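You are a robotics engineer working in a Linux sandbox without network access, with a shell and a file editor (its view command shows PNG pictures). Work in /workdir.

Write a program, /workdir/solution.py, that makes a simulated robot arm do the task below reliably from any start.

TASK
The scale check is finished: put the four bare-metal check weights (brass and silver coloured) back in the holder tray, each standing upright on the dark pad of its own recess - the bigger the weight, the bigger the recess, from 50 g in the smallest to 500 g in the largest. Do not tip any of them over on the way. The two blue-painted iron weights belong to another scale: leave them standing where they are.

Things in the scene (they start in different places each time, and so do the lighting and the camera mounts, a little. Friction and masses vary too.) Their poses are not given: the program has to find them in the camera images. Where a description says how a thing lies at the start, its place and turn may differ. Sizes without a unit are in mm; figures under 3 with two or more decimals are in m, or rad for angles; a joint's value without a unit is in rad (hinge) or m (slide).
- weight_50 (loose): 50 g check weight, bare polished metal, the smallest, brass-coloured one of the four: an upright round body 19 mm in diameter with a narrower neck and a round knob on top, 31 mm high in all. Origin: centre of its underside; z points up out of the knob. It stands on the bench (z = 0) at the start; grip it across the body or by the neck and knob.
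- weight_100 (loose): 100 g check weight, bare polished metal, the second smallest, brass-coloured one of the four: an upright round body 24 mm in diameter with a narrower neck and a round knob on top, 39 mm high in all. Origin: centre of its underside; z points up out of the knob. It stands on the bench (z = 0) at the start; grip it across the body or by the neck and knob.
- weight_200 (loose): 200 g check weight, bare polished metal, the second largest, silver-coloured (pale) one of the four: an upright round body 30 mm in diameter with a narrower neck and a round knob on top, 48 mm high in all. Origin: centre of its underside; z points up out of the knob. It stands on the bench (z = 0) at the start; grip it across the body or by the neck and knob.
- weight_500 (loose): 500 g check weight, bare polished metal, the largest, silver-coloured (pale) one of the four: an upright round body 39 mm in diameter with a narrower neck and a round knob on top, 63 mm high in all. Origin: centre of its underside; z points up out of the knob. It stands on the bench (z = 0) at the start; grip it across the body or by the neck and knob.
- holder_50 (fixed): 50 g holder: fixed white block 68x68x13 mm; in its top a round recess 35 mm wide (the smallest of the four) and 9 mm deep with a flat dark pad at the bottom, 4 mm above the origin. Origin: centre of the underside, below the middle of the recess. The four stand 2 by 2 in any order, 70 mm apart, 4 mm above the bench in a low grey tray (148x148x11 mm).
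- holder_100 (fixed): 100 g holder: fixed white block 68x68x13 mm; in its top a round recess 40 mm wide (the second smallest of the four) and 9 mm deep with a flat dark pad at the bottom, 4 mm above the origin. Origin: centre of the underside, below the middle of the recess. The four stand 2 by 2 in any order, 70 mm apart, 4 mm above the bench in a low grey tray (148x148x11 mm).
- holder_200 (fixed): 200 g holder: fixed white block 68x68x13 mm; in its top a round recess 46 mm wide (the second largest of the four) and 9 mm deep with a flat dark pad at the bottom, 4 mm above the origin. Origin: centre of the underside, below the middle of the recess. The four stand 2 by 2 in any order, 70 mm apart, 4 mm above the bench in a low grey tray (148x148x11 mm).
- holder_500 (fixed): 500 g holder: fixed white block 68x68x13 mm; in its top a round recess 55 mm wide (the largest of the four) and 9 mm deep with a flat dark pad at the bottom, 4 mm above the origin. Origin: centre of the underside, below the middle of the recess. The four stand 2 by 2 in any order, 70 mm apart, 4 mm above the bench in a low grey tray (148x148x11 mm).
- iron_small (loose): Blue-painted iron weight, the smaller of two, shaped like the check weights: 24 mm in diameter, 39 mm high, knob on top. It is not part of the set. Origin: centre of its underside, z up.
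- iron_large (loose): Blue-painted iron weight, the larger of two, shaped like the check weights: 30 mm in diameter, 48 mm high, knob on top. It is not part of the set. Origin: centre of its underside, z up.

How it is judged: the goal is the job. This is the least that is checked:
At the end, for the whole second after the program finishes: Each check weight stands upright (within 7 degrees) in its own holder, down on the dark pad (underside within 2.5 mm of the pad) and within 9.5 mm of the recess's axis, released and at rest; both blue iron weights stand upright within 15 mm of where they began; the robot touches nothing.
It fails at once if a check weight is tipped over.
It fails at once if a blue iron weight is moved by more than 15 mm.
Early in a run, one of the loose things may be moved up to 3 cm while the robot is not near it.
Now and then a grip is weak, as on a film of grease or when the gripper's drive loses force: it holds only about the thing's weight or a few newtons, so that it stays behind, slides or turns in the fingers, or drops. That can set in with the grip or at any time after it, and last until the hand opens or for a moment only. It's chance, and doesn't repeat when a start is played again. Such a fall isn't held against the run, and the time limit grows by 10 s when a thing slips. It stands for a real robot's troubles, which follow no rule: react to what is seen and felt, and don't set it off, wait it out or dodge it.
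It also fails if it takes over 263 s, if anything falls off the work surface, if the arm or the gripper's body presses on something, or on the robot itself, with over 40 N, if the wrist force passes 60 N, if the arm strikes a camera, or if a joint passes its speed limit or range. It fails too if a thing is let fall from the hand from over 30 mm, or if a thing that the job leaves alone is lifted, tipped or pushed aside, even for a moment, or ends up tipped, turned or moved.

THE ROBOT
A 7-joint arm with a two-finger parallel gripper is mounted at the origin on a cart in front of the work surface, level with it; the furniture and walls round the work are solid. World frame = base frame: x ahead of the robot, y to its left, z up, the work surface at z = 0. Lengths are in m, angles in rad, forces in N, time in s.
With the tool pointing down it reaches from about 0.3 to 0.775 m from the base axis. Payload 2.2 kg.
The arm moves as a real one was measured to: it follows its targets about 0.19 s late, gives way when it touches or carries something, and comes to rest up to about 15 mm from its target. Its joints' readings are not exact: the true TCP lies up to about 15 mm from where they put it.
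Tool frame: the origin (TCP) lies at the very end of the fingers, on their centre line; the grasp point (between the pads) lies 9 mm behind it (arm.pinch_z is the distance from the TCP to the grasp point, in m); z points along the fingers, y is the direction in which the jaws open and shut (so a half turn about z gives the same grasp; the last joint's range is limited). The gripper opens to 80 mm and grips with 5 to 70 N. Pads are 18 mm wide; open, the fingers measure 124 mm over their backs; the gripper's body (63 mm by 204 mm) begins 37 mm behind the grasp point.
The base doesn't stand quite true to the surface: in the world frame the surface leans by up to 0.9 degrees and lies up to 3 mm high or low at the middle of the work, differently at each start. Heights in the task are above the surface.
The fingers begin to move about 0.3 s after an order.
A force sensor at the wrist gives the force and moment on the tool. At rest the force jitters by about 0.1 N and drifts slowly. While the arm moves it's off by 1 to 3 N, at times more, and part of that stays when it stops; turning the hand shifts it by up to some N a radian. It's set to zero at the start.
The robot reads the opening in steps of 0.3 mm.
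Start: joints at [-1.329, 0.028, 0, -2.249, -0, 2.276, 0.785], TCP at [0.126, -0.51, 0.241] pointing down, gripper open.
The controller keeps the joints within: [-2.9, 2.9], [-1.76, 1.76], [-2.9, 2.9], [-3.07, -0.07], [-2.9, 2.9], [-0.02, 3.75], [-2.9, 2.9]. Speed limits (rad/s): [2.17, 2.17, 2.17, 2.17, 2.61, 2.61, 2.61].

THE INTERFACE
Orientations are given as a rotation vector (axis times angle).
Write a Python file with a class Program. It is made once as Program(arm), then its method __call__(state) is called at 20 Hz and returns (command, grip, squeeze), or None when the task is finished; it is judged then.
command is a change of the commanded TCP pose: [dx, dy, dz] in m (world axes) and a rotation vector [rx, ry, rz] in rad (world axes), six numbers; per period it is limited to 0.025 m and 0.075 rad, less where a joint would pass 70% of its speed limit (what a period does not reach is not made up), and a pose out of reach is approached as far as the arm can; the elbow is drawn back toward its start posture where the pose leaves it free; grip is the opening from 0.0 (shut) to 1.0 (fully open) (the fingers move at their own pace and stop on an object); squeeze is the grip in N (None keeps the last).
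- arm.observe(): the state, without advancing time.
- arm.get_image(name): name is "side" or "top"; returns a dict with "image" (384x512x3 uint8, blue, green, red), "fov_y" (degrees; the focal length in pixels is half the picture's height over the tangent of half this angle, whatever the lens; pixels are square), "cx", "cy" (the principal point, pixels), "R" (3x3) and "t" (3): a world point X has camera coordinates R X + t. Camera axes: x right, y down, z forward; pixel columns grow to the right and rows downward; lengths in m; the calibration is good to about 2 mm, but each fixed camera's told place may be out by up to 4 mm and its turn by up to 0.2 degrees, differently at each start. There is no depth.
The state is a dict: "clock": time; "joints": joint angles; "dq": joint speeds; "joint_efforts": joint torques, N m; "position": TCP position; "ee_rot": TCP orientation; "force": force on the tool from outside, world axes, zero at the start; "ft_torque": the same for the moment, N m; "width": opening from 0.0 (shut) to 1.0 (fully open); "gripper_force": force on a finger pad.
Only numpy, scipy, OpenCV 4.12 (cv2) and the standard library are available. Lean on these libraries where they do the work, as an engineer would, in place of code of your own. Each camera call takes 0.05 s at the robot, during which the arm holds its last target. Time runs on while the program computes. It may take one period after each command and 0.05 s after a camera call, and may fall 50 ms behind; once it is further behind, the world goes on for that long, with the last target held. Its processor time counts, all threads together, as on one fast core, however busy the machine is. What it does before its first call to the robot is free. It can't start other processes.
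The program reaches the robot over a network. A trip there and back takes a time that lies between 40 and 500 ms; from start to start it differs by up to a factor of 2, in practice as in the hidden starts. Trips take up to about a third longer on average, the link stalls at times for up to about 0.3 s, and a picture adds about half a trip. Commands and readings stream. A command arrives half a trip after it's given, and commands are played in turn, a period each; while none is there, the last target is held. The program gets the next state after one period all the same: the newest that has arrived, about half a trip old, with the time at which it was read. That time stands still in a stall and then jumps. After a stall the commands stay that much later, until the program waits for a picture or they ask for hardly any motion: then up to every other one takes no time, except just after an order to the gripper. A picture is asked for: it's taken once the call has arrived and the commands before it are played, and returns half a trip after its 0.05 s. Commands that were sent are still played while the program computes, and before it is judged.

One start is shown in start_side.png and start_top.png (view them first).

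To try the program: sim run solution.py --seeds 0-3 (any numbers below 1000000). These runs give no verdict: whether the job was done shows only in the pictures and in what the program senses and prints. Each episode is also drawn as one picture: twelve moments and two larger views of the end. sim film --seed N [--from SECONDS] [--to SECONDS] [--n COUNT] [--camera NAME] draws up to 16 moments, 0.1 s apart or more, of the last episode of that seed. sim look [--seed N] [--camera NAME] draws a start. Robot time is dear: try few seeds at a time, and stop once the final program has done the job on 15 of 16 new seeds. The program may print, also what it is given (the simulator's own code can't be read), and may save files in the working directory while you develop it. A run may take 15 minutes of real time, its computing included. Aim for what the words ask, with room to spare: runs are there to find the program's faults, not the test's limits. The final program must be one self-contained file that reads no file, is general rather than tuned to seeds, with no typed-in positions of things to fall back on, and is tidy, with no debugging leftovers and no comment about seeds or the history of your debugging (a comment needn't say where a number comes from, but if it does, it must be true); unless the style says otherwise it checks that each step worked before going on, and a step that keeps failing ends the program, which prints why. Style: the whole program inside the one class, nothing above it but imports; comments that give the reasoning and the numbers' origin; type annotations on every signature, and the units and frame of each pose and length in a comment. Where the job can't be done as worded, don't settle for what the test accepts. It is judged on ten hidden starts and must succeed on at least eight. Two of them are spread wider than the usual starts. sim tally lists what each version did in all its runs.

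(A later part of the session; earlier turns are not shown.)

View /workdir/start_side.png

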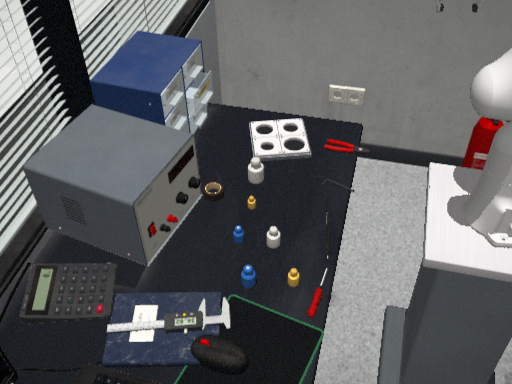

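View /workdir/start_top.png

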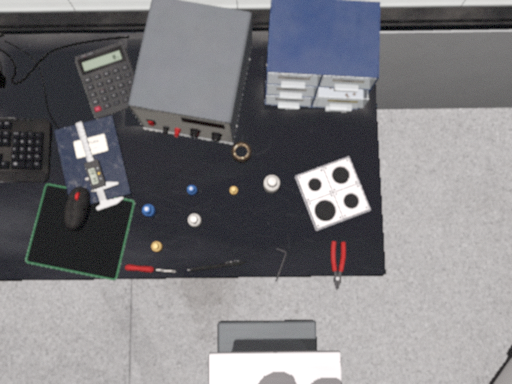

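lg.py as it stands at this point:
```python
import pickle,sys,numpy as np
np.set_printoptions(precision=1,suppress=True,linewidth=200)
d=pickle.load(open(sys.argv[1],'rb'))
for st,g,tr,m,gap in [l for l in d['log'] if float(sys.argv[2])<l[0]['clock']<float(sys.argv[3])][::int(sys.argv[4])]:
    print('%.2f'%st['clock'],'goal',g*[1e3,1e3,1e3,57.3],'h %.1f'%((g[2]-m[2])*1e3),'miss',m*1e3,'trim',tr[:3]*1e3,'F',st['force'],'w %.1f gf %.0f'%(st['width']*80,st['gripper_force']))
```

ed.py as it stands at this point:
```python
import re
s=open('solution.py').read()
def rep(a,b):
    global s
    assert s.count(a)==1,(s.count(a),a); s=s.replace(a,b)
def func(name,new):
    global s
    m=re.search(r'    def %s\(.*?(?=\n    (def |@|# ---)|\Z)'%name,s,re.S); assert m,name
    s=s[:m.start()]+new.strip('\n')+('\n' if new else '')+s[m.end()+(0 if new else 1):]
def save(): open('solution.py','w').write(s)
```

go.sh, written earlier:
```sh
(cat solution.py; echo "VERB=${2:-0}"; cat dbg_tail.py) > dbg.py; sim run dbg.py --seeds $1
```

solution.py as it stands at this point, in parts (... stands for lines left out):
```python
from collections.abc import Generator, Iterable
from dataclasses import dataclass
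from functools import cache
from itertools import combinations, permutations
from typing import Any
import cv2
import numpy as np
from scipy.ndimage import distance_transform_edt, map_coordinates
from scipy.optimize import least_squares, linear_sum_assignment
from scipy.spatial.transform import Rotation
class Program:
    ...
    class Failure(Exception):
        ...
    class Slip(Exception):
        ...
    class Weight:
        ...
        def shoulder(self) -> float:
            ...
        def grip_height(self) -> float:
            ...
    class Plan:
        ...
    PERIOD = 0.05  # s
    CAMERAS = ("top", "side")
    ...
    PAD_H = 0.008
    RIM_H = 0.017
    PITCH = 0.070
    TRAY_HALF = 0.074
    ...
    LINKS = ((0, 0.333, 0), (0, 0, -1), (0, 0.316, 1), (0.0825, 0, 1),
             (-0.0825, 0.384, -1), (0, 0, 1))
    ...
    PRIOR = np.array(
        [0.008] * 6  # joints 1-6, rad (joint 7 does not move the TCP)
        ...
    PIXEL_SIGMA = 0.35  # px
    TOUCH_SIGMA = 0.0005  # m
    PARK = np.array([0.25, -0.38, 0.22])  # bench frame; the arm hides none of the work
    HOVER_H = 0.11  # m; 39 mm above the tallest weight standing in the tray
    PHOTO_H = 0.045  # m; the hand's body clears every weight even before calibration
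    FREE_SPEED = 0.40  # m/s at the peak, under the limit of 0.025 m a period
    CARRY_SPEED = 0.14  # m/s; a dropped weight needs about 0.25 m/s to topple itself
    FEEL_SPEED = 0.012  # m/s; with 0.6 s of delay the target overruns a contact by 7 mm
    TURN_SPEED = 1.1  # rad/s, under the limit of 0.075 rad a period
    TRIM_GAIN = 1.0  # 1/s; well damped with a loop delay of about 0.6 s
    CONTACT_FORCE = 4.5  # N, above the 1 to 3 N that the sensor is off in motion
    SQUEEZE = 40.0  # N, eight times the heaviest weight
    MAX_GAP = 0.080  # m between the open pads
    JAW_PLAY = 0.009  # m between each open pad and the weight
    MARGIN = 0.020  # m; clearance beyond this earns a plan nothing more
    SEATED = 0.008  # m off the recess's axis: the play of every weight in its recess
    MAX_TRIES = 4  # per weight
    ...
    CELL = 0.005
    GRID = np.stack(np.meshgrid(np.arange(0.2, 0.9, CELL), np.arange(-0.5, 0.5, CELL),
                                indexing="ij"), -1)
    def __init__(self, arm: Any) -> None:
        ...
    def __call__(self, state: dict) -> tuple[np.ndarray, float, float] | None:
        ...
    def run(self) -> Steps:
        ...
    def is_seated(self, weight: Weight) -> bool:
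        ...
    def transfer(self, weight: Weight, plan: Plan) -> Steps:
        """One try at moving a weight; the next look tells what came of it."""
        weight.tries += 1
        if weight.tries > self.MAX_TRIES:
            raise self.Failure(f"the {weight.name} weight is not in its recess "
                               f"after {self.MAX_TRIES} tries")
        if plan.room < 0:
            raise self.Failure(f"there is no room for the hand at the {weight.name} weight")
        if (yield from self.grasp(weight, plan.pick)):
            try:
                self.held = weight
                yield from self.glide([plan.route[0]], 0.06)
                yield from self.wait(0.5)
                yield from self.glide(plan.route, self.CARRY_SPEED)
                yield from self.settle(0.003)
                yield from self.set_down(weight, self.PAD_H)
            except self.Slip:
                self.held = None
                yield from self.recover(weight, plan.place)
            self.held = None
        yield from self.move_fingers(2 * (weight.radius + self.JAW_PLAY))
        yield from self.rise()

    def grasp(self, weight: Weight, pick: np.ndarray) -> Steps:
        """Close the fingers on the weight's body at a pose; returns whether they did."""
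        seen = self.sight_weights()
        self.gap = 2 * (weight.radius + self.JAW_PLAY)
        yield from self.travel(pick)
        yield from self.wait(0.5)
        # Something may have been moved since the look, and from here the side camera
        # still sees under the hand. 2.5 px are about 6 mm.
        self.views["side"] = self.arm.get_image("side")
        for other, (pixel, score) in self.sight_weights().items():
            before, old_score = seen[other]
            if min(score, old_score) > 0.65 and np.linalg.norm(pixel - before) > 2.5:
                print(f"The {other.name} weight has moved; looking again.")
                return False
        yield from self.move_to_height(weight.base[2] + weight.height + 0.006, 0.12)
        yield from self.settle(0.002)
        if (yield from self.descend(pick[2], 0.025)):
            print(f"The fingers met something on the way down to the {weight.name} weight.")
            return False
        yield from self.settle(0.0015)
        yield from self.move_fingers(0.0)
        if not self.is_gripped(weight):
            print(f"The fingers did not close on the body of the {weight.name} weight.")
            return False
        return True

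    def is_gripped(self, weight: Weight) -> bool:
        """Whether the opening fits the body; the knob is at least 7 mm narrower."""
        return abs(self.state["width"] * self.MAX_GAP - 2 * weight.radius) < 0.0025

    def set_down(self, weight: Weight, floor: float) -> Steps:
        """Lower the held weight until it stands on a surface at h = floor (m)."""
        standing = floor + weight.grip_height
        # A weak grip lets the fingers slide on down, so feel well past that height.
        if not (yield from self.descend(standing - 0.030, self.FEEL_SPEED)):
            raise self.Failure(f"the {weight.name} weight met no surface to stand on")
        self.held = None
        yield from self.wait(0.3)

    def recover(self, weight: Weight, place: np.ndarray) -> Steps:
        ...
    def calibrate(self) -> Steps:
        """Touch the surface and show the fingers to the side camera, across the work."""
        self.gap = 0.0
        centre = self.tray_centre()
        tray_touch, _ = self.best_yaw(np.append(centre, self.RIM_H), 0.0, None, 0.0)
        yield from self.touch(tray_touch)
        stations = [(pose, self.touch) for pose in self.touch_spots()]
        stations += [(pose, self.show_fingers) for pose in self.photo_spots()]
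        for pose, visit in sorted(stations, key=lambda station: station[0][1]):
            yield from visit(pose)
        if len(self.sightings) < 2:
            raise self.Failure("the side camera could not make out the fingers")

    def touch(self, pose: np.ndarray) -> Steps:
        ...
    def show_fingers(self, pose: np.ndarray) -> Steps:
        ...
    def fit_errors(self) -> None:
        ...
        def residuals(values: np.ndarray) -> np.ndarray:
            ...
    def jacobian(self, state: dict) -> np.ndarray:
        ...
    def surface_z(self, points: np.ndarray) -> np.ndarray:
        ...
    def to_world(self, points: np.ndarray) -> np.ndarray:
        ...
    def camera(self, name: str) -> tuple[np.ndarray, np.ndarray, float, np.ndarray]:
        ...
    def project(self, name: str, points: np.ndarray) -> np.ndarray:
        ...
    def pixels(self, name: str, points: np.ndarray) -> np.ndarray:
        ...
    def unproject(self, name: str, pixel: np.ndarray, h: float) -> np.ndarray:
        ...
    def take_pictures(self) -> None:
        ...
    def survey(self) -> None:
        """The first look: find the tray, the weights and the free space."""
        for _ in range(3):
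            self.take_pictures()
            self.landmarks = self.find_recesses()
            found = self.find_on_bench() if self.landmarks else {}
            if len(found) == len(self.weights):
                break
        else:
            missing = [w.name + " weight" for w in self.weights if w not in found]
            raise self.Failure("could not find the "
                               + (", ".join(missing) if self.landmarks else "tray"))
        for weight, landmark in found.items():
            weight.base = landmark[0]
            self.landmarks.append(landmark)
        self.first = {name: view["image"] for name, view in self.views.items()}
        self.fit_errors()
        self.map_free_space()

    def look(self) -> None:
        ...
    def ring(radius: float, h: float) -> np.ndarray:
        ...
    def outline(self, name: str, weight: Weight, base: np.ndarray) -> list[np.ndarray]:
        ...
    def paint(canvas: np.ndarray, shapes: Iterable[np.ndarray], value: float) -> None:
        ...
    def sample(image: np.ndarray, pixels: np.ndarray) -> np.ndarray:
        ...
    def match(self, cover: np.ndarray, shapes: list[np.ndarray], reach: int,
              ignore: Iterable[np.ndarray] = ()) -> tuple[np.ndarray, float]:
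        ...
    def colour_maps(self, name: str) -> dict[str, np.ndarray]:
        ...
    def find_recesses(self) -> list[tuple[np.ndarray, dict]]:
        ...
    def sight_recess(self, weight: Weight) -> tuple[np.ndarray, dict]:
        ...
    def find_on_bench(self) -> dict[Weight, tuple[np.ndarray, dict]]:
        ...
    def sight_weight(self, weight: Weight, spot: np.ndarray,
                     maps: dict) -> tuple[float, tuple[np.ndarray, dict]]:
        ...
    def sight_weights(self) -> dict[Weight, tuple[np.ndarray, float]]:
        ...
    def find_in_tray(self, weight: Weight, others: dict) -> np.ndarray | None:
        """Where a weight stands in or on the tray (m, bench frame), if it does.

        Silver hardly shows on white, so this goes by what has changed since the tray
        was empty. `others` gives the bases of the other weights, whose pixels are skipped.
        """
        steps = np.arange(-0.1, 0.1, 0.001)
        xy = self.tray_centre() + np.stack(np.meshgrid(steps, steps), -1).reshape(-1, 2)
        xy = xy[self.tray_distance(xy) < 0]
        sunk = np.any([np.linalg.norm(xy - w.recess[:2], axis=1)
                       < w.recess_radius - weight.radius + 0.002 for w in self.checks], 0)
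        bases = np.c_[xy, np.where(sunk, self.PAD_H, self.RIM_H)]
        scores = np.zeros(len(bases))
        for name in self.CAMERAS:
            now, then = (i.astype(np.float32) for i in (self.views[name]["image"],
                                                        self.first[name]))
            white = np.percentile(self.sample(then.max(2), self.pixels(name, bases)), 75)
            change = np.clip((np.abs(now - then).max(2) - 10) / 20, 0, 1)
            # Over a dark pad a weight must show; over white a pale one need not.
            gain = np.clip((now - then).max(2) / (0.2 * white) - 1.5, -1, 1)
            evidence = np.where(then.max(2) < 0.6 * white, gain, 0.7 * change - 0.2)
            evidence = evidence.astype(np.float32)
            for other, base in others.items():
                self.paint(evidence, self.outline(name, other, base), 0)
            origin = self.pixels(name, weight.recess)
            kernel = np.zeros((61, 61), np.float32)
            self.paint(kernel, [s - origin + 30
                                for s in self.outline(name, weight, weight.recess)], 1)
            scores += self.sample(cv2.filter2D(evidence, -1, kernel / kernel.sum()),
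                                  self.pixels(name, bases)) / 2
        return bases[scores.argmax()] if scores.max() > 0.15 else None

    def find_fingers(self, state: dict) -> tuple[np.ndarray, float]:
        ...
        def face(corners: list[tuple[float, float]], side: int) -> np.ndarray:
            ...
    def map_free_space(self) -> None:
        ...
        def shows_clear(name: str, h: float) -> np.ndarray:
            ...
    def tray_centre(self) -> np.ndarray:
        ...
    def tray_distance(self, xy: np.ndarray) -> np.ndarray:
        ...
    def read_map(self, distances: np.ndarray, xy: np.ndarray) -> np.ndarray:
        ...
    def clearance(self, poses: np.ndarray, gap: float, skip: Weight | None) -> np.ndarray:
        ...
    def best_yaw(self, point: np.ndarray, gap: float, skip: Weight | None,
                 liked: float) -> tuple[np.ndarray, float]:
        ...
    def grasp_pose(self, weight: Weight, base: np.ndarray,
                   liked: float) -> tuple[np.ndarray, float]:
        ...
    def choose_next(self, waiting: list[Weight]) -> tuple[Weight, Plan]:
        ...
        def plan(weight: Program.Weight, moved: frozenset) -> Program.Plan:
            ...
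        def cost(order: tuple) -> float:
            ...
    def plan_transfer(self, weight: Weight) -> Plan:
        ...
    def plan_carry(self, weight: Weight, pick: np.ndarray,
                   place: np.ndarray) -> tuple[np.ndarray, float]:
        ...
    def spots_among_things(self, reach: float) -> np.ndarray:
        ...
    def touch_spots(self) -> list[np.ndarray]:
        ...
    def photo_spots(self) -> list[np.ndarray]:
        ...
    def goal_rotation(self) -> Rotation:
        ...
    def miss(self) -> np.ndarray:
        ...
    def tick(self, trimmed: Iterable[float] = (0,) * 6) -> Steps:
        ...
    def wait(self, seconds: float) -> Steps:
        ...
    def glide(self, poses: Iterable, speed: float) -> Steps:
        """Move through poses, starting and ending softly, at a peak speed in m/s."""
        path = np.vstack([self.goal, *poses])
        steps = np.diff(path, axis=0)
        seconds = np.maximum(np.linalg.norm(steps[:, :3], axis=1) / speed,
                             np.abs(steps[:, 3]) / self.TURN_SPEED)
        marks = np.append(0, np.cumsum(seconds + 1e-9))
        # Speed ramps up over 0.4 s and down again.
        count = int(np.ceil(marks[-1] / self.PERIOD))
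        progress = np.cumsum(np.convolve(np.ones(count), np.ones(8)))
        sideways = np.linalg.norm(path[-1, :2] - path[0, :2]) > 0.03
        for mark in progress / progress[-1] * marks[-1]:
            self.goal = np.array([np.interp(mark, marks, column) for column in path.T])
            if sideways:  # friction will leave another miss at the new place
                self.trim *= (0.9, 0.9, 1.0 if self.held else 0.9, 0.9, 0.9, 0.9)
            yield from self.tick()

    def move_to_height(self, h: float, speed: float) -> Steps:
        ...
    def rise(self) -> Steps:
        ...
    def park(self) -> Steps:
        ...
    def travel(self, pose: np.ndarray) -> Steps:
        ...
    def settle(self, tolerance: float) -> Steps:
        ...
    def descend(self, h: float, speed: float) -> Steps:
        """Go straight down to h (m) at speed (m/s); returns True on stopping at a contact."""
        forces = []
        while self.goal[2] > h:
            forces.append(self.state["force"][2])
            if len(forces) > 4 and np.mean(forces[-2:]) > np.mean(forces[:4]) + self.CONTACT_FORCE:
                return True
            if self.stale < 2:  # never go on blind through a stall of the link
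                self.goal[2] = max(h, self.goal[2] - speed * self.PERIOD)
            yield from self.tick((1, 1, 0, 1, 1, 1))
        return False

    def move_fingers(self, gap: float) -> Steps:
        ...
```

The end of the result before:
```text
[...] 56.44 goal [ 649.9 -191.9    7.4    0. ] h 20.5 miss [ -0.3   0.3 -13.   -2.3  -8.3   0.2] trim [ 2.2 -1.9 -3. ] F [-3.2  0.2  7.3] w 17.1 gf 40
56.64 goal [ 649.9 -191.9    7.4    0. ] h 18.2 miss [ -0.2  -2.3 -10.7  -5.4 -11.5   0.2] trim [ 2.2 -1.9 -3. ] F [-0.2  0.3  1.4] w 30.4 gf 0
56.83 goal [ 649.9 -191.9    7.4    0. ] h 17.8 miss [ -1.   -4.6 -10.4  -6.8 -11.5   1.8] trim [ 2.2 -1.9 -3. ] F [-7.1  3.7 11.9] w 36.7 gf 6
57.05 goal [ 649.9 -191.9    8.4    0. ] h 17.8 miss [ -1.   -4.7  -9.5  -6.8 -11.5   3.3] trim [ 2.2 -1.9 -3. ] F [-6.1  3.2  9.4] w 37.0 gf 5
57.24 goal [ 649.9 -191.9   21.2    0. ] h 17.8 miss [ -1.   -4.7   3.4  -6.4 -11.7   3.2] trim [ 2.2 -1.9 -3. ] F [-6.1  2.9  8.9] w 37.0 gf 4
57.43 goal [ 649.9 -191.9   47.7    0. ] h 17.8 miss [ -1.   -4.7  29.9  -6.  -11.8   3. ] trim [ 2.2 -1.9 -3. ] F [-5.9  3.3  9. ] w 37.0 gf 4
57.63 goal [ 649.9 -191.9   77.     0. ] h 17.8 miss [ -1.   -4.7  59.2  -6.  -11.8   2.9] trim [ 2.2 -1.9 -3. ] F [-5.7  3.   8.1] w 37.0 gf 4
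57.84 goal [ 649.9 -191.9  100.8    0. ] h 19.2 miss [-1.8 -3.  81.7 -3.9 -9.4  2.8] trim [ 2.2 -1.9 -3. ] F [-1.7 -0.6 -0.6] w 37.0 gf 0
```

```bash
cd /workdir; sim film --seed 0 --from 0 --to 15 --n 16 --camera side; python3 lg.py ex/r_2143658.pk 71 86 6
```

```text
picture: /workdir/pics/part_0_0.png
71.02 goal [570.8 310.4  12.   30. ] h 12.0 miss [-0.7 -0.5 -0.  -1.4 -0.4 -0.1] trim [ 3.7  5.4 -3.8] F [-1.6 -1.5  0.3] w 21.9 gf 40
71.32 goal [570.8 310.4  15.7  30. ] h 12.0 miss [-0.7 -0.5  3.7 -1.5 -0.4 -0.1] trim [ 3.7  5.4 -3.8] F [-2.1 -1.4  0.7] w 21.9 gf 40
71.61 goal [570.8 310.4  31.5  30. ] h 12.0 miss [-0.7 -0.5 19.4 -1.5 -0.4 -0.1] trim [ 3.7  5.4 -3.8] F [-1.9 -1.6  0.7] w 21.9 gf 40
71.92 goal [570.8 310.4  45.7  30. ] h 12.2 miss [-0.9 -0.6 33.6 -1.7 -0.1 -0.2] trim [ 3.7  5.4 -3.8] F [-1.3 -1.6 -1.2] w 21.9 gf 40
72.22 goal [570.8 310.4  48.   30. ] h 17.7 miss [-4.7 -2.9 30.3 -7.2  9.4 -0.4] trim [ 3.7  5.4 -3.8] F [-1.7 -1.3 -1.1] w 21.9 gf 40
72.52 goal [570.8 310.4  48.   30. ] h 32.8 miss [-10.   -5.9  15.2 -15.8  25.8  -0.4] trim [ 3.7  5.4 -3.8] F [-1.5 -1.4 -0.7] w 21.9 gf 40
72.82 goal [561.3 301.6  48.   29.2] h 38.4 miss [-20.6 -15.3   9.6 -16.3  27.7 -14.6] trim [ 2.2  3.2 -3.8] F [-1.8 -1.4 -1.1] w 21.9 gf 40
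73.12 goal [535.  272.8  48.   26.3] h 38.3 miss [-46.6 -43.6   9.6 -14.6  27.3 -64.2] trim [ 1.2  1.7 -3.8] F [-1.6 -1.  -0.9] w 21.9 gf 40
73.42 goal [516.8 235.8  48.   22.3] h 35.4 miss [ -52.4  -67.1   12.5   -0.1    5.1 -123.5] trim [ 0.6  0.9 -3.8] F [-1.4 -1.7 -1.2] w 21.9 gf 40
73.72 goal [519.4 194.8  48.   17.8] h 35.5 miss [ -24.6  -77.5   12.5   10.1   -6.6 -161.6] trim [ 0.3  0.5 -3.8] F [-1.8 -1.2 -0.3] w 21.9 gf 40
74.02 goal [535.4 156.5  48.   14.3] h 36.8 miss [   9.8  -75.6   11.1   14.3  -10.9 -152. ] trim [ 0.2  0.3 -3.8] F [-2.  -1.  -0.9] w 21.9 gf 40
74.31 goal [555.4 120.   48.   11.5] h 39.1 miss [  28.   -69.4    8.9   16.2  -13.4 -121. ] trim [ 0.1  0.1 -3.8] F [-2.  -1.1 -1.5] w 21.9 gf 40
74.61 goal [576.2  84.   48.    9.2] h 40.1 miss [ 36.9 -66.5   7.9  17.7 -13.2 -85.9] trim [ 0.   0.1 -3.8] F [-1.2 -1.1 -0.7] w 21.9 gf 40
74.91 goal [596.6  47.8  48.    7.2] h 43.0 miss [ 46.5 -76.    4.9  15.2  -6.6 -80.5] trim [ 0.   0.  -3.8] F [-1.8 -0.4 -1.3] w 21.9 gf 40
75.21 goal [616.4  11.2  48.    5.4] h 47.3 miss [ 47.7 -80.6   0.6  13.5  11.4 -72.7] trim [ 0.   0.  -3.8] F [-1.9 -1.  -1. ] w 21.9 gf 40
75.52 goal [635.4 -25.8  48.    3.8] h 46.6 miss [ 45.8 -78.9   1.4  15.1  15.2 -62.6] trim [ 0.   0.  -3.8] F [-1.5 -0.6 -1.1] w 21.9 gf 40
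75.82 goal [653.5 -63.2  48.    2.3] h 46.7 miss [ 44.2 -80.8   1.2  16.6  14.  -56.3] trim [ 0.   0.  -3.8] F [-1.8 -0.8 -0.4] w 21.9 gf 40
76.12 goal [ 670.7 -101.1   48.     1. ] h 47.0 miss [ 42.3 -80.9   1.   18.2  12.5 -50.3] trim [ 0.   0.  -3.8] F [-1.3 -0.3 -1.1] w 21.9 gf 40
76.42 goal [ 681.9 -127.4   48.     0.1] h 47.0 miss [ 35.9 -69.9   0.9  19.9  10.7 -39.1] trim [ 0.   0.  -3.8] F [-1.7  0.1 -0.8] w 21.9 gf 40
76.71 goal [ 682.9 -129.8   48.     0. ] h 46.9 miss [ 21.1 -36.7   1.1  21.3   9.  -17.1] trim [ 0.   0.  -3.8] F [-1.8 -0.7 -0.6] w 21.9 gf 40
77.02 goal [ 682.9 -129.8   48.     0. ] h 45.9 miss [ 7.2 -3.8  2.1 22.9  8.3  3. ] trim [ 0.   0.  -3.8] F [-1.4 -1.2 -1.6] w 21.9 gf 40
77.32 goal [ 682.9 -129.8   48.     0. ] h 43.7 miss [ 2.2  1.1  4.3 20.6  9.9  6.3] trim [ 1.1  0.3 -2.8] F [-1.8 -0.7 -0.9] w 21.9 gf 40
77.61 goal [ 682.9 -129.8   48.     0. ] h 43.5 miss [ 1.5 -1.   4.4 16.2 11.   5. ] trim [ 1.6  0.2 -1.5] F [-1.7 -0.5 -1. ] w 21.9 gf 40
77.92 goal [ 682.9 -129.8   48.     0. ] h 44.7 miss [ 1.1 -1.2  3.2  8.1  8.9  7.8] trim [ 2.  -0.1 -0.3] F [-1.4 -0.7 -1.4] w 21.9 gf 40
78.21 goal [ 682.9 -129.8   46.2    0. ] h 46.2 miss [ 0.4 -1.6 -0.1  0.7  6.3  8.6] trim [ 2.2 -0.6  0.1] F [-1.5 -0.6 -1. ] w 21.9 gf 40
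78.53 goal [ 682.9 -129.8   42.6    0. ] h 47.6 miss [-0.1 -1.5 -5.1 -5.8  3.7  7.9] trim [ 2.3 -1.   0.1] F [-1.6 -0.7 -0.9] w 21.9 gf 40
78.82 goal [ 682.9 -129.8   39.     0. ] h 47.4 miss [-0.4 -1.4 -8.4 -9.9  2.4  6.7] trim [ 2.2 -1.5  0.1] F [-1.7 -0.6 -0.8] w 21.9 gf 40
78.88 goal [ 682.9 -129.8   37.8    0. ] h 46.8 miss [ -0.3  -1.4  -9.  -10.5   1.9   6.5] trim [ 2.2 -1.5  0.1] F [-1.5 -0.4 -1. ] w 21.9 gf 40
79.42 goal [ 682.9 -129.8   34.2    0. ] h 40.4 miss [  0.4  -0.9  -6.3 -10.1  -4.5   2.3] trim [ 2.2 -1.8  0.1] F [-1.4 -0.6 -0.8] w 21.9 gf 40
79.72 goal [ 682.9 -129.8   31.2    0. ] h 38.4 miss [ 0.6 -0.7 -7.2 -9.2 -6.7  0.1] trim [ 2.4 -2.   0.1] F [-1.5 -0.7 -0.9] w 21.9 gf 40
80.02 goal [ 682.9 -129.8   27.6    0. ] h 36.9 miss [ 0.9 -0.5 -9.4 -8.3 -8.4 -2. ] trim [ 2.6 -2.1  0.1] F [-1.4 -0.6 -1.2] w 21.9 gf 40
80.32 goal [ 682.9 -129.8   24.     0. ] h 33.8 miss [  1.6  -0.4  -9.8  -7.3 -12.2  -4.2] trim [ 3.  -2.3  0.1] F [-1.8 -0.7 -0.6] w 21.9 gf 40
80.62 goal [ 682.9 -129.8   20.4    0. ] h 30.9 miss [  2.1  -0.2 -10.5  -6.2 -15.6  -6.1] trim [ 3.5 -2.3  0.1] F [-1.5 -1.  -0.9] w 21.9 gf 40
80.92 goal [ 682.9 -129.8   16.8    0. ] h 27.6 miss [  2.8  -0.1 -10.8  -5.4 -19.2  -7.8] trim [ 4.3 -2.4  0.1] F [-1.7 -0.5 -0.8] w 21.9 gf 40
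81.22 goal [ 682.9 -129.8   13.2    0. ] h 24.4 miss [  3.    0.  -11.3  -4.7 -21.1  -8.9] trim [ 5.2 -2.4  0.1] F [-1.8 -0.8 -1.1] w 21.9 gf 40
81.53 goal [ 682.9 -129.8    9.6    0. ] h 20.7 miss [  2.4   0.2 -11.1  -3.1 -16.5  -9.6] trim [ 6.  -2.4  0.1] F [-2.4 -0.2  1.1] w 21.9 gf 40
81.83 goal [ 682.9 -129.8    6.     0. ] h 20.6 miss [  0.7   0.5 -14.6  -1.4  -9.1  -9.9] trim [ 6.4 -2.3  0.1] F [-1.9 -0.3  1.6] w 21.9 gf 40
82.11 goal [ 682.9 -129.8    2.4    0. ] h 20.5 miss [ -0.7   0.7 -18.2  -0.1  -2.1  -9.9] trim [ 6.4 -2.1  0.1] F [-2.4 -0.6  3.8] w 21.9 gf 40
82.42 goal [ 682.9 -129.8    2.4    0. ] h 20.5 miss [ -2.    1.  -18.1   1.    4.   -9.8] trim [ 6.4 -2.1  0.1] F [-3.  -0.3  5.9] w 21.9 gf 40
82.72 goal [ 682.9 -129.8    2.4    0. ] h 20.4 miss [ -2.7   1.1 -18.    1.5   7.6  -9.2] trim [ 6.4 -2.1  0.1] F [-3.3 -0.5  7.7] w 21.9 gf 40
83.02 goal [ 682.9 -129.8    2.4    0. ] h 20.4 miss [ -2.9   1.1 -18.    1.6   8.9  -7.8] trim [ 6.4 -2.1  0.1] F [-3.1 -0.5  7.8] w 21.9 gf 40
83.33 goal [ 682.9 -129.8    2.4    0. ] h 17.8 miss [ -3.5  -1.8 -15.5  -1.    9.9  -7.3] trim [ 6.4 -2.1  0.1] F [-0.7 -0.1  1.1] w 36.0 gf 0
83.61 goal [ 682.9 -129.8    2.4    0. ] h 17.6 miss [ -4.3  -4.5 -15.3  -3.1  11.5  -5.9] trim [ 6.4 -2.1  0.1] F [-5.4  3.5 10.5] w 42.0 gf 6
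83.92 goal [ 682.9 -129.8   15.8    0. ] h 17.6 miss [-4.3 -4.5 -1.8 -3.1 11.5 -5.7] trim [ 6.4 -2.1  0.1] F [-5.4  3.2  9.2] w 42.0 gf 5
84.22 goal [ 682.9 -129.8   56.2    0. ] h 17.7 miss [-4.4 -4.5 38.5 -3.1 11.6 -5.6] trim [ 6.4 -2.1  0.1] F [-5.6  3.2  8.9] w 42.0 gf 4
84.53 goal [ 682.9 -129.8   96.5    0. ] h 20.5 miss [-5.9 -2.1 76.1 -1.1 16.5 -3.8] trim [ 6.4 -2.1  0.1] F [-1.8 -0.5 -0.5] w 42.0 gf 0
84.82 goal [ 680.9 -131.   110.5    0. ] h 54.8 miss [-16.3   0.9  55.8   3.1  38.3  -1.2] trim [ 5.8 -1.9  0.1] F [-1.2  0.1  0. ] w 42.0 gf 0
85.12 goal [ 624.7 -163.5  124.8    0. ] h 98.6 miss [-76.1 -31.4  26.2   2.4  42.   -1.9] trim [ 3.1 -1.   0.1] F [-1.6 -0.3  0.9] w 42.0 gf 0
85.40 goal [ 524.7 -221.2  150.2    0. ] h 109.3 miss [-170.   -87.3   40.9    1.8   35.7    1.4] trim [ 1.6 -0.5  0. ] F [-1.1  0.5  0.4] w 42.0 gf 0
85.72 goal [ 424.8 -278.9  175.6    0. ] h 119.3 miss [-210.2 -102.5   56.2    1.2    0.7   13.6] trim [ 0.9 -0.3  0. ] F [-0.7  0.1  0. ] w 42.0 gf 0
```

View /workdir/pics/part_0_0.png

```bash
cd /workdir; cat > fr.py <<'E'
# joint-space friction: (commanded - actual) at rest, mapped to the joints
import pickle,glob,sys,numpy as np
from scipy.spatial.transform import Rotation as R
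from solution import Program as P
np.set_printoptions(precision=1,suppress=True,linewidth=200)
LINKS=P.LINKS[:6]+((.088,0,1),)
def J(st):
    o,F,c=np.zeros(3),np.eye(3),[]
    for (a,d,al),q in zip(LINKS,st['joints']):
        o=o+a*F[:,0];F=F@R.from_euler('XZ',[al*np.pi/2,q]).as_matrix();o=o+d*F[:,2];c.append(np.r_[np.cross(F[:,2],st['position']-o),F[:,2]])
    return np.array(c).T
log=pickle.load(open(sys.argv[1],'rb'))['log']
last=0
for i in range(12,len(log)):
    st,g,tr,m,_=log[i]
    if np.abs(log[i-9][1]-g).max()<2e-4 and st['clock']-last>1 and np.abs(st['dq']).max()<.03:
        last=st['clock']; print('%.1f'%last,'h %d'%(g[2]*1e3),np.linalg.pinv(J(st))@(m+tr)*1e3,'dir',np.sign(st['joints']-log[max(0,i-15)][0]['joints']).astype(int),st['force'])
E
python3 fr.py ex/r_2143658.pk
```

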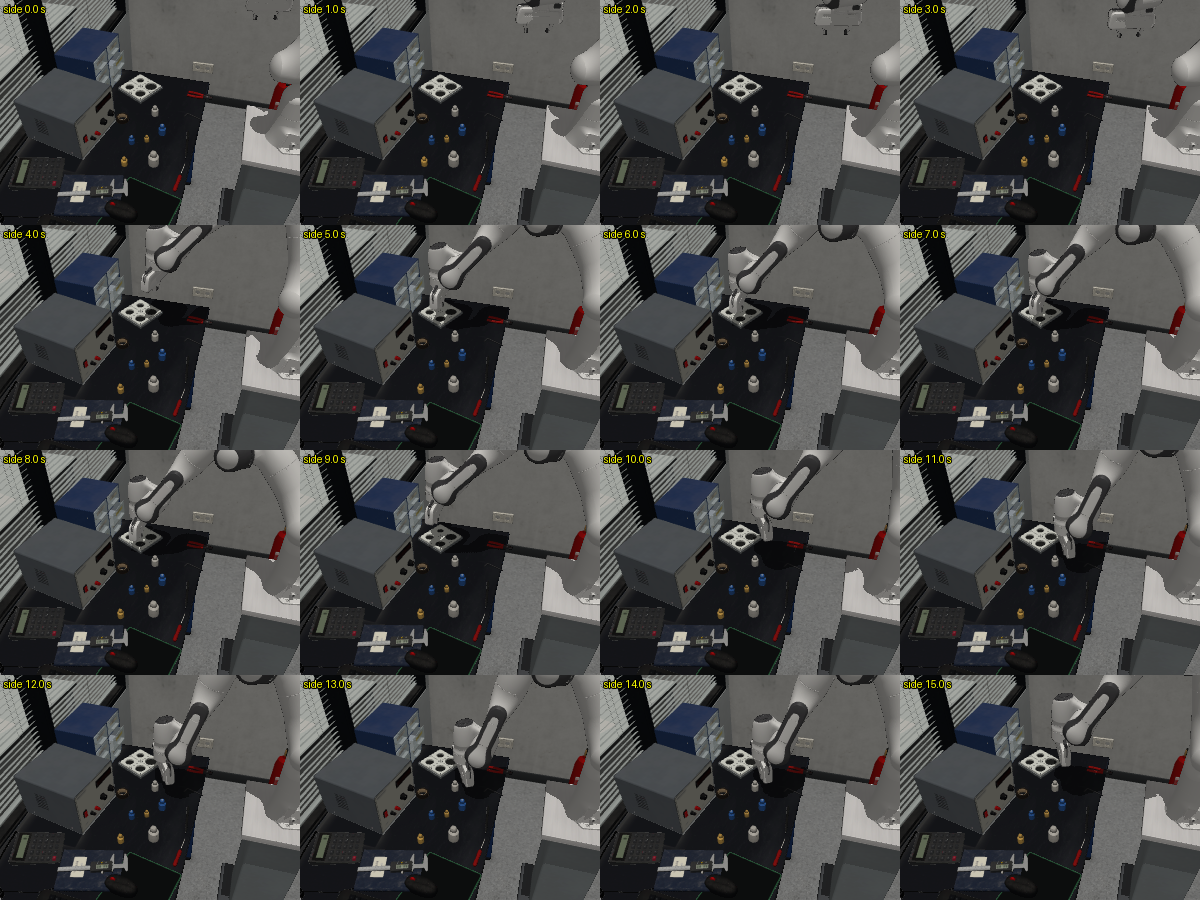

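```text
18.4 h 45 [-2.   8.5  3.8  4.4  8.4 17.8  2.9] dir [-1  1  1  1  1  1  1] [ 0.   0.1 -0.1]
21.7 h 45 [ 20.    8.8 -15.1   7.9 -21.1  17.4  30.3] dir [ 1  1 -1 -1 -1  1  1] [ 0.   0.1 -0.6]
31.7 h 45 [ 4.8 11.6 -0.2  9.8  6.  14.6 16.8] dir [-1  1 -1  1  1  1  1] [-0.3  0.1 -0. ]
42.9 h 37 [  5.9  13.   -4.8  11.1 -13.5  15.9  -3.9] dir [ 1  1 -1  1  1  1 -1] [-1.4 -1.9 -0.3]
44.0 h 37 [ -1.6  19.2   3.    9.9  -2.7  23.5 -10.2] dir [ 1  1 -1  1  1  1 -1] [-1.2 -2.4  0.2]
45.9 h 12 [-6.1 16.9  7.7 10.4  5.2 18.5 -8.2] dir [ 1  1 -1  1  1  1 -1] [-1.3 -2.2 -0.1]
46.9 h 12 [-5.8 14.6  7.4  7.7  4.5 18.3 -8.4] dir [ 1  1 -1  1  1  1 -1] [-1.2 -2.1  0.2]
48.6 h 42 [ -8.  -26.1   9.8 -18.9   7.9 -25.2 -10.9] dir [ 1 -1 -1  1  1 -1 -1] [-1.3 -2.4 -0.1]
55.9 h 7 [ 0.3 39.4 -1.7 23.6  2.1 15.8  8.1] dir [-1  1  1  1 -1  1  1] [-3.1  0.1  7. ]
56.9 h 7 [-3.7 33.8 -4.7 20.5 -0.8 17.9  1.3] dir [-1  1  1  1 -1 -1  1] [-6.4  3.9 11.4]
69.8 h 12 [-3.  17.   6.5 14.5  3.5 18.6 -7.3] dir [ 1  1 -1  1  1  1 -1] [-1.4 -1.1 -0. ]
70.9 h 12 [-3.5 15.3  7.  11.6  4.  18.8 -7.7] dir [ 1 -1 -1  1  1  1 -1] [-1.5 -1.2  0.3]
77.3 h 47 [-18.3  11.9  18.3  34.   15.8 -39.  -24.2] dir [-1  1  1  1  1 -1 -1] [-1.8 -0.7 -0.9]
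82.6 h 2 [ 1.1 41.9 -1.5 19.8  3.4 37.  10. ] dir [-1  1  1 -1 -1  1  1] [-3.2 -0.6  7. ]
83.6 h 2 [-2.9 35.9 -5.5 18.4 -1.1 27.9  2.7] dir [-1  1  1  1 -1  1  1] [-5.5  3.2  9.7]
```

```bash
cd /workdir; cat > e2.py <<'E'
from ed import *
rep('''        yield from self.touch(tray_touch)
''','''        yield from self.touch(tray_touch)
        # The rest takes the fingers down among the weights, which may have been moved.
        yield from self.park()
        self.survey()
''')
rep('"""The first look: find','"""With the tray still empty, find')
rep('''                yield from self.glide([plan.route[0]], 0.06)
                yield from self.wait(0.5)
                yield from self.glide(plan.route, self.CARRY_SPEED)
''','''                yield from self.rise(plan.route[0, 2], 0.06)
                yield from self.settle(0.004)
                yield from self.glide(plan.route, self.CARRY_SPEED)
''')
rep('''        yield from self.move_fingers(2 * (weight.radius + self.JAW_PLAY))
        yield from self.rise()''','''        yield from self.move_fingers(2 * (weight.radius + self.JAW_PLAY))
        yield from self.rise()''')
func('is_gripped','''
    def is_gripped(self, weight: Weight) -> bool:
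        """Whether the opening fits the body; the knob is at least 7 mm narrower.

        The pads give by 2 mm under the full squeeze, and by less under a weak one.
        """
        return -0.0045 < self.state["width"] * self.MAX_GAP - 2 * weight.radius < 0.002
''')
rep('''        self.held = None
        yield from self.wait(0.3)
''','''        self.held = None
        yield from self.wait(0.2)
''')
rep('''self.CONTACT_FORCE:
                return True''','''self.CONTACT_FORCE:
                self.goal[2] -= self.miss()[2]  # take back the overrun, to stop pressing
                return True''')
func('rise','''
    def rise(self, h: float = HOVER_H, speed: float = 0.15) -> Steps:
        """Go straight up to h (m) after a descent."""
        # Friction changes sides with the direction. With the descent's trim left as it
        # is, the hand swings about 11 mm outward as it starts to rise.
        self.trim = -self.trim
        yield from self.move_to_height(h, speed)
''')
rep('''        for mark in progress / progress[-1] * marks[-1]:
            self.goal = np.array([np.interp(mark, marks, column) for column in path.T])
            if sideways:  # friction will leave another miss at the new place
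                self.trim *= (0.9, 0.9, 1.0 if self.held else 0.9, 0.9, 0.9, 0.9)
            yield from self.tick()''','''        # A carry is level, so its height can be trimmed on the way despite the lag.
        carry = np.array([0, 0, sideways and self.held is not None, 0, 0, 0])
        for mark in progress / progress[-1] * marks[-1]:
            self.goal = np.array([np.interp(mark, marks, column) for column in path.T])
            if sideways:  # friction will leave another miss at the new place
                self.trim *= np.where(carry, 1.0, 0.9)
            yield from self.tick(carry)''')
rep('''        xy = xy[self.tray_distance(xy) < 0]
''','''        if self.is_seated(weight):  # so that it is not taken for a newcomer
            xy = xy[np.linalg.norm(xy - weight.recess[:2], axis=1) < 0.015]
        xy = xy[self.tray_distance(xy) < 0]
''')
save()
E
python3 e2.py; time sh go.sh 0-3
```

```text
seed 0: ran (146.25 s, 4.17 s of it while the program computed)
  peaks (forces smoothed over 0.04 s; joint_speed as a share of its limit): {'wrist_N': 12.22, 'joint_speed': 0.69}
  printed:
    7.6   contact h 24.9  [-0.2 -0.1  0.  -1.7  0.3  0.1] [-3.4 -0.2  3.2]
    15.4 fingers 0.67 [-1.   0.7] [487.2 -56.6  53. ]
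    20.9   contact h -0.6  [-0.4 -0.3 -0.   1.2  0.8 -0.8] [-4.9 -1.3  7.1]
    24.8 fingers 0.71 [0.3 0.2] [408.3 180.1  53.7]
    30.4   contact h -0.4  [-0.7 -0.2 -0.   1.5  0.7 -3.2] [-5.2 -1.8 10.1]
    34.2 fingers 0.72 [0.3 0.8] [509.2 340.2  56.3]
    35.0 cal [ 5.1  9.5  3.1 -1.3  3.   1.2  0.8  0.1  1.1  0.2 -1.4 -1.9 -1.9  0.3 -1.3  1.9  1.7  1.   0.3 -1.3  8.8] off [-5.3  1.1 -6.2] 
        res px [ 0.1 -0.1 -0.1 -0.2  0.   0.2] touch [ 0.2  0.  -0.1]
    37.6 look
    37.6 >> 50 g pick [515.5 164.5] yaw 70/0 room 18 h 30
    49.5   fingers w 17.3 F 40 [-0.3  0.2  0.3  3.3  0.8 -3.6] [-1.5 -2.3 -0. ] [-1.6 -2.2  0.8]
    59.9   contact h 20.1 exp 20.0 [-0.2  0.3 -0.  -2.1 -8.4  0.2] [-2.2 -0.2  4.5]
    64.0 look 50 g:[ 4.3 -0.5]
    64.0 >> 100 g pick [571.4 310.7] yaw 29/0 room 6 h 35
    75.0   fingers w 21.9 F 40 [-0.2 -0.3  0.  -0.9 -1.4  0. ] [-1.6 -1.2 -0.1] [-2.2 -1.2  0.8]
    87.3   contact h 20.7 exp 20.0 [-1.2  0.6  0.   2.8  1.8  2.6] [-2.8 -0.4  3.8]
    91.8 look 100 g:[4.7 0.2] 50 g:[1.3 1.5]
    91.8 >> 200 g pick [524.7   7.4] yaw -5/0 room 20 h 39
    102.0   fingers w 28.7 F 40 [-0.3 -0.7  0.1 -1.3 -1.5  9.2] [-1.5 -0.5  0. ] [-1.5 -0.5  0.6]
    112.0   contact h 22.9 exp 22.7 [-1.4  0.1  0.  -0.1  3.2 -0.3] [-2.6 -0.3  2.7]
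    116.2 look 200 g:[ 3.7 -0.2] 100 g:[1.7 2.2] 50 g:[1.3 1.5]
    116.2 >> 500 g pick [460.2 266.2] yaw 10/10 room 20 h 43
    127.1   fingers w 37.2 F 40 [-0.4 -0.6 -1.2 -1.7 -2.5 -0.2] [-1.4 -0.8  0. ] [-2.2 -1.8  2.3]
    139.3   contact h 34.0 exp 32.3 [-1.2  0.5  0.   0.1  4.3 -7.6] [-2.3 -0.4  0.2]
    143.3 look 500 g:[1.4 0.5] 200 g:[1.7 1.8] 100 g:[1.7 2.2] 50 g:[1.3 1.5]
    Done: all four check weights are seen standing in their recesses.
    /workdir/ex/r_2146647.pk
seed 1: ran (166.67 s, 4.52 s of it while the program computed)
  peaks (forces smoothed over 0.04 s; joint_speed as a share of its limit): {'wrist_N': 8.51, 'joint_speed': 0.69}
  printed:
    7.7   contact h 20.9  [-0.2 -0.1  0.  -1.3  0.1  0.2] [-1.7  1.5  4. ]
    15.2 fingers 0.75 [0.7 1.3] [463.2 -12.2  52.5]
    21.8   contact h -0.1  [  0.   -0.   -0.    0.6  -0.3 -10.8] [-6.1  1.  13.5]
    27.7   contact h -0.5  [ 0.2  0.6  0.   0.4 -1.1 -5.9] [-1.7  0.5  5. ]
    32.5 fingers 0.79 [ 0.2 -0.2] [361.4 172.6  50.1]
    36.2 fingers 0.75 [0.3 1.2] [530.5 312.5  50.8]
    37.0 cal [ 5.9  4.5  3.4 -3.9  4.9 -0.3 -0.8 -1.  -0.2 -1.7  1.4 -1.1  1.   0.8 -0.7  0.6 -2.   0.5  0.3 -8.7 -0.2] off [-5.4  1.2 -4. ] 
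        res px [ 0.2 -0.  -0.1 -0.3  0.   0.3] touch [ 0.1  0.  -0.1]
    39.6 look
    39.6 >> 100 g pick [540.9 231.4] yaw 5/0 room 20 h 35
    50.7   fingers w 22.1 F 40 [-0.4 -0.3 -0.1 -1.2 -1.3  0.1] [0.2 0.7 0.2] [0.2 0.8 0.9]
    61.9   contact h 20.4 exp 20.0 [-1.  -0.2  0.  -4.8 -3.5  2.4] [-0.2  1.3  4.2]
    65.9 look 100 g:[2.2 0.4]
    65.9 >> 50 g pick [473.8 152.8] yaw 80/0 room 9 h 60
    76.0   fingers w 17.3 F 40 [-0.  -0.7  0.1 -0.8 -1.4  8.3] [-0.7  1.7  0.6] [-0.6  1.6  0.9]
    88.8   contact h 20.2 exp 20.0 [-1.7  0.6 -0.   2.1  4.3  0.1] [-0.1  1.3  4.5]
    92.7 look 100 g:[2.2 0.4] 50 g:[ 1.4 -0. ]
    92.7 >> 200 g pick [599.3 285.1] yaw -10/-10 room 20 h 39
    103.4   fingers w 28.9 F 11 [-0.5 -0.3 -0.2 -0.9 -1.1 -0. ] [0.3 1.1 0.3] [0.4 1.2 0.9]
    The 200 g weight slipped out of the fingers.
    109.9 look 100 g:[2.2 0.4] 50 g:[1.4 1. ] MOVED 200 g [-1.  -7.5  0. ]
    109.9 >> 200 g pick [598.3 277.7] yaw -10/-10 room 20 h 39
    120.3   fingers w 28.4 F 40 [-0.5 -0.3 -0.2 -0.7 -1.3 -0. ] [0.2 1.3 0.2] [0.  0.9 0.5]
    133.0   contact h 23.4 exp 22.7 [-1.6  0.   0.  -1.5  4.7  2.3] [-0.4  1.2  2.7]
    137.0 look 200 g:[ 3.9 -1.6] 100 g:[2.2 0.4] 50 g:[1.4 1. ]
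    137.0 >> 500 g pick [400.4 232.4] yaw -10/-10 room 20 h 43
    147.2   fingers w 37.5 F 40 [-0.4 -0.7 -1.4 -2.2 -3.2  0.1] [0.5 1.  0.5] [-0.6  0.3  3.6]
    159.9   contact h 33.7 exp 32.3 [-1.3  0.3 -0.   1.6  3.4  0.3] [-0.4  1.1 -0.7]
    164.0 look 500 g:[ 3.6 -0.8] 200 g:[1.9 1.4] 100 g:[-0.8  1.4] 50 g:[1.4 1. ]
    Done: all four check weights are seen standing in their recesses.
    /workdir/ex/r_2147094.pk
seed 2: ran (143.91 s, 4.29 s of it while the program computed)
  peaks (forces smoothed over 0.04 s; joint_speed as a share of its limit): {'wrist_N': 10.29, 'joint_speed': 0.68}
  printed:
    9.1   contact h 21.2  [-0.2 -0.1  0.  -1.4 -0.   0.2] [-2.7  0.9  3.9]
    16.6 fingers 0.61 [-1.7  1. ] [457.4 -53.8  48.9]
    20.3 fingers 0.62 [ 0.  -0.3] [407.4  72.1  50.1]
    26.4   contact h -0.5  [ 0.   0.1 -0.  -0.1 -0.9  0. ] [-2.2 -0.5  3.2]
    32.6   contact h -1.5  [-0.2 -0.  -0.   1.5  0.8 -0.9] [-4.7 -1.6  6.8]
    38.4 fingers 0.63 [ 0.  -0.2] [389.6 211.8  50.7]
    39.2 cal [ 3.   5.   2.5 -2.1  0.2  1.9  0.5 -0.1  1.3 -0.3 -0.7 -1.5 -2.9 -2.1 -1.  -1.4  1.6  2.2 -0.9  3.7 10.6] off [-2.8  1.4 -2.5] 
        res px [-0.1  0.1  0.  -0.1  0.  -0.1] touch [ 0.1  0.1 -0.2]
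    41.5 look
    41.5 >> 200 g pick [532.2 260.4] yaw 0/0 room 20 h 39
    52.5   fingers w 28.7 F 40 [-0.4 -0.4 -0.  -1.1 -1.4  0. ] [ 0.1  0.3 -0.4] [-0.2  0.   0.5]
    64.2   contact h 23.2 exp 22.7 [-1.2 -0.   0.  -2.3  1.6 -1.4] [-1.2  0.5  3.1]
    68.4 look 200 g:[4.9 3.7]
    68.4 >> 100 g pick [477.6   9.4] yaw 29/29 room 20 h 35
    78.0   fingers w 22.1 F 40 [-0.5 -0.8 -0.2 -1.3 -1.4  9.4] [-0.1  0.5 -0. ] [-0.4  0.3  0.4]
    87.5   contact h 20.7 exp 20.0 [-0.9  0.   0.  -2.6 -4.1  0. ] [-1.1  1.   3.9]
    91.6 look 200 g:[1.9 3.7] 100 g:[2.9 2.3]
    91.6 >> 50 g pick [508.9 112.9] yaw 59/-14 room 20 h 30
    101.2   fingers w 17.1 F 40 [-0.1 -0.7 -0.1 -0.8 -1.4  9.8] [-0.5  0.4  0.1] [-0.7  0.2  0.5]
    109.6   contact h 20.4 exp 20.0 [  0.7   0.1  -0.   -3.1 -14.4   0.6] [-0.7  0.6  4.5]
    113.8 look 200 g:[1.9 3.7] 100 g:[0.9 2.3] 50 g:[-1.7  4.9]
    113.8 >> 500 g pick [428.  275.8] yaw -5/10 room 20 h 43
    124.3   fingers w 37.0 F 40 [-0.3 -0.5 -0.8 -1.5 -2.9 -0.1] [-0.3  0.1 -0. ] [-1.4 -0.9  3.5]
    137.0   contact h 33.5 exp 32.3 [-1.1  0.7  0.   1.7  5.4 -7.8] [-0.9  0.8 -1. ]
    141.0 look 500 g:[5.9 2.1] 200 g:[1.9 3.7] 100 g:[0.9 2.3] 50 g:[-0.7  3.9]
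    Done: all four check weights are seen standing in their recesses.
    /workdir/ex/r_2146730.pk
seed 3: ran (139.1 s, 3.75 s of it while the program computed)
  peaks (forces smoothed over 0.04 s; joint_speed as a share of its limit): {'wrist_N': 11.23, 'joint_speed': 0.51}
  printed:
    8.1   contact h 17.1  [-0.3 -0.1  0.  -1.3  0.1  0.7] [-3.6  0.7  5.9]
    17.3   contact h 1.9  [ 0.5 -0.  -0.   0.4 -1.6  3.8] [-3.   0.1  4.2]
    22.5 fingers 0.78 [1.2 0.8] [506.9   9.3  46.9]
    26.1 fingers 0.72 [ 0.5 -0.8] [389.7 109.5  45.7]
    31.1   contact h -0.9  [ 0.2 -0.1 -0.  -1.2 -0.9  1.5] [-4.9 -1.5  7.6]
    34.9 fingers 0.72 [0.  0.8] [510.2 206.   48.1]
    35.7 cal [ 3.1  1.4  3.1 -5.4  3.9  1.2 -0.3  0.9 -0.7  1.7  0.4  0.3  1.   0.9 -0.4  0.8 -1.2 -0.8 -1.8 15.4  2.4] off [-4.4  0.5 -2.4] 
        res px [-0.   0.1  0.1 -0.6 -0.1  0.3] touch [-0.3  0.3 -0.1]
    38.0 look
    38.0 >> 50 g pick [456.9  18.2] yaw 0/0 room 20 h 30
    47.7   fingers w 17.3 F 40 [-0.2  0.2 -0.2  1.1 -1.2 -2.2] [-0.3 -0.3 -0. ] [-0.2 -0.2 -0.1]
    57.5   contact h 20.6 exp 20.0 [-0.8  0.1 -0.   0.8  5.4 -0.3] [-1.   0.1  4.3]
    61.5 look 50 g:[ 7.2 -0.8]
    61.5 >> 200 g pick [523.2  93.1] yaw -10/-25 room 20 h 39
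    71.5   fingers w 28.7 F 40 [-0.5 -0.4 -0.7 -2.1 -1.5  0.1] [ 0.  -0.1  0.1] [-0.7 -0.1  1.2]
    80.5   contact h 23.5 exp 22.7 [-0.9 -0.3  0.  -7.1 -4.7  3.5] [-1.   0.4  3. ]
    84.6 look 200 g:[ 7.  -0.9] 50 g:[4.2 1.2]
    84.6 >> 100 g pick [542.5 260.3] yaw -5/0 room 20 h 35
    95.1   fingers w 22.1 F 40 [-0.1 -0.3 -0.6 -1.1 -1.8 -0.1] [-0.  -0.1 -0.2] [-0.5 -0.2  0.5]
    105.6   contact h 19.9 exp 20.0 [-0.5 -0.1 -0.  -6.4 -7.8  1.6] [-0.8  0.5  3.6]
    109.4 look 200 g:[2.  2.1] 100 g:[ 5.2 -0.1] 50 g:[4.2 1.2]
    109.4 >> 500 g pick [436.8 228.9] yaw 0/-29 room 20 h 43
    120.8   fingers w 37.5 F 40 [-0.3 -0.5 -1.1 -2.  -2.3 -1.1] [-0.2  0.1 -0. ] [-1.7 -0.4  2.1]
    132.4   contact h 31.9 exp 32.3 [-1.1  0.6  0.   1.7  3.9  0.1] [-0.7  0.1 -0.2]
    136.3 look 500 g:[ 4.6 -2.2] 200 g:[2.  3.1] 100 g:[3.2 1.9] 50 g:[4.2 1.2]
    Done: all four check weights are seen standing in their recesses.
    /workdir/ex/r_2146542.pk
seed 0 drawn, picture: /workdir/pics/film_20_0.png
seed 1 drawn, picture: /workdir/pics/film_20_1.png
seed 2 drawn, picture: /workdir/pics/film_20_2.png
seed 3 drawn, picture: /workdir/pics/film_20_3.png
4 run

real	4m6.608s
user	0m0.039s
sys	0m0.009s
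```

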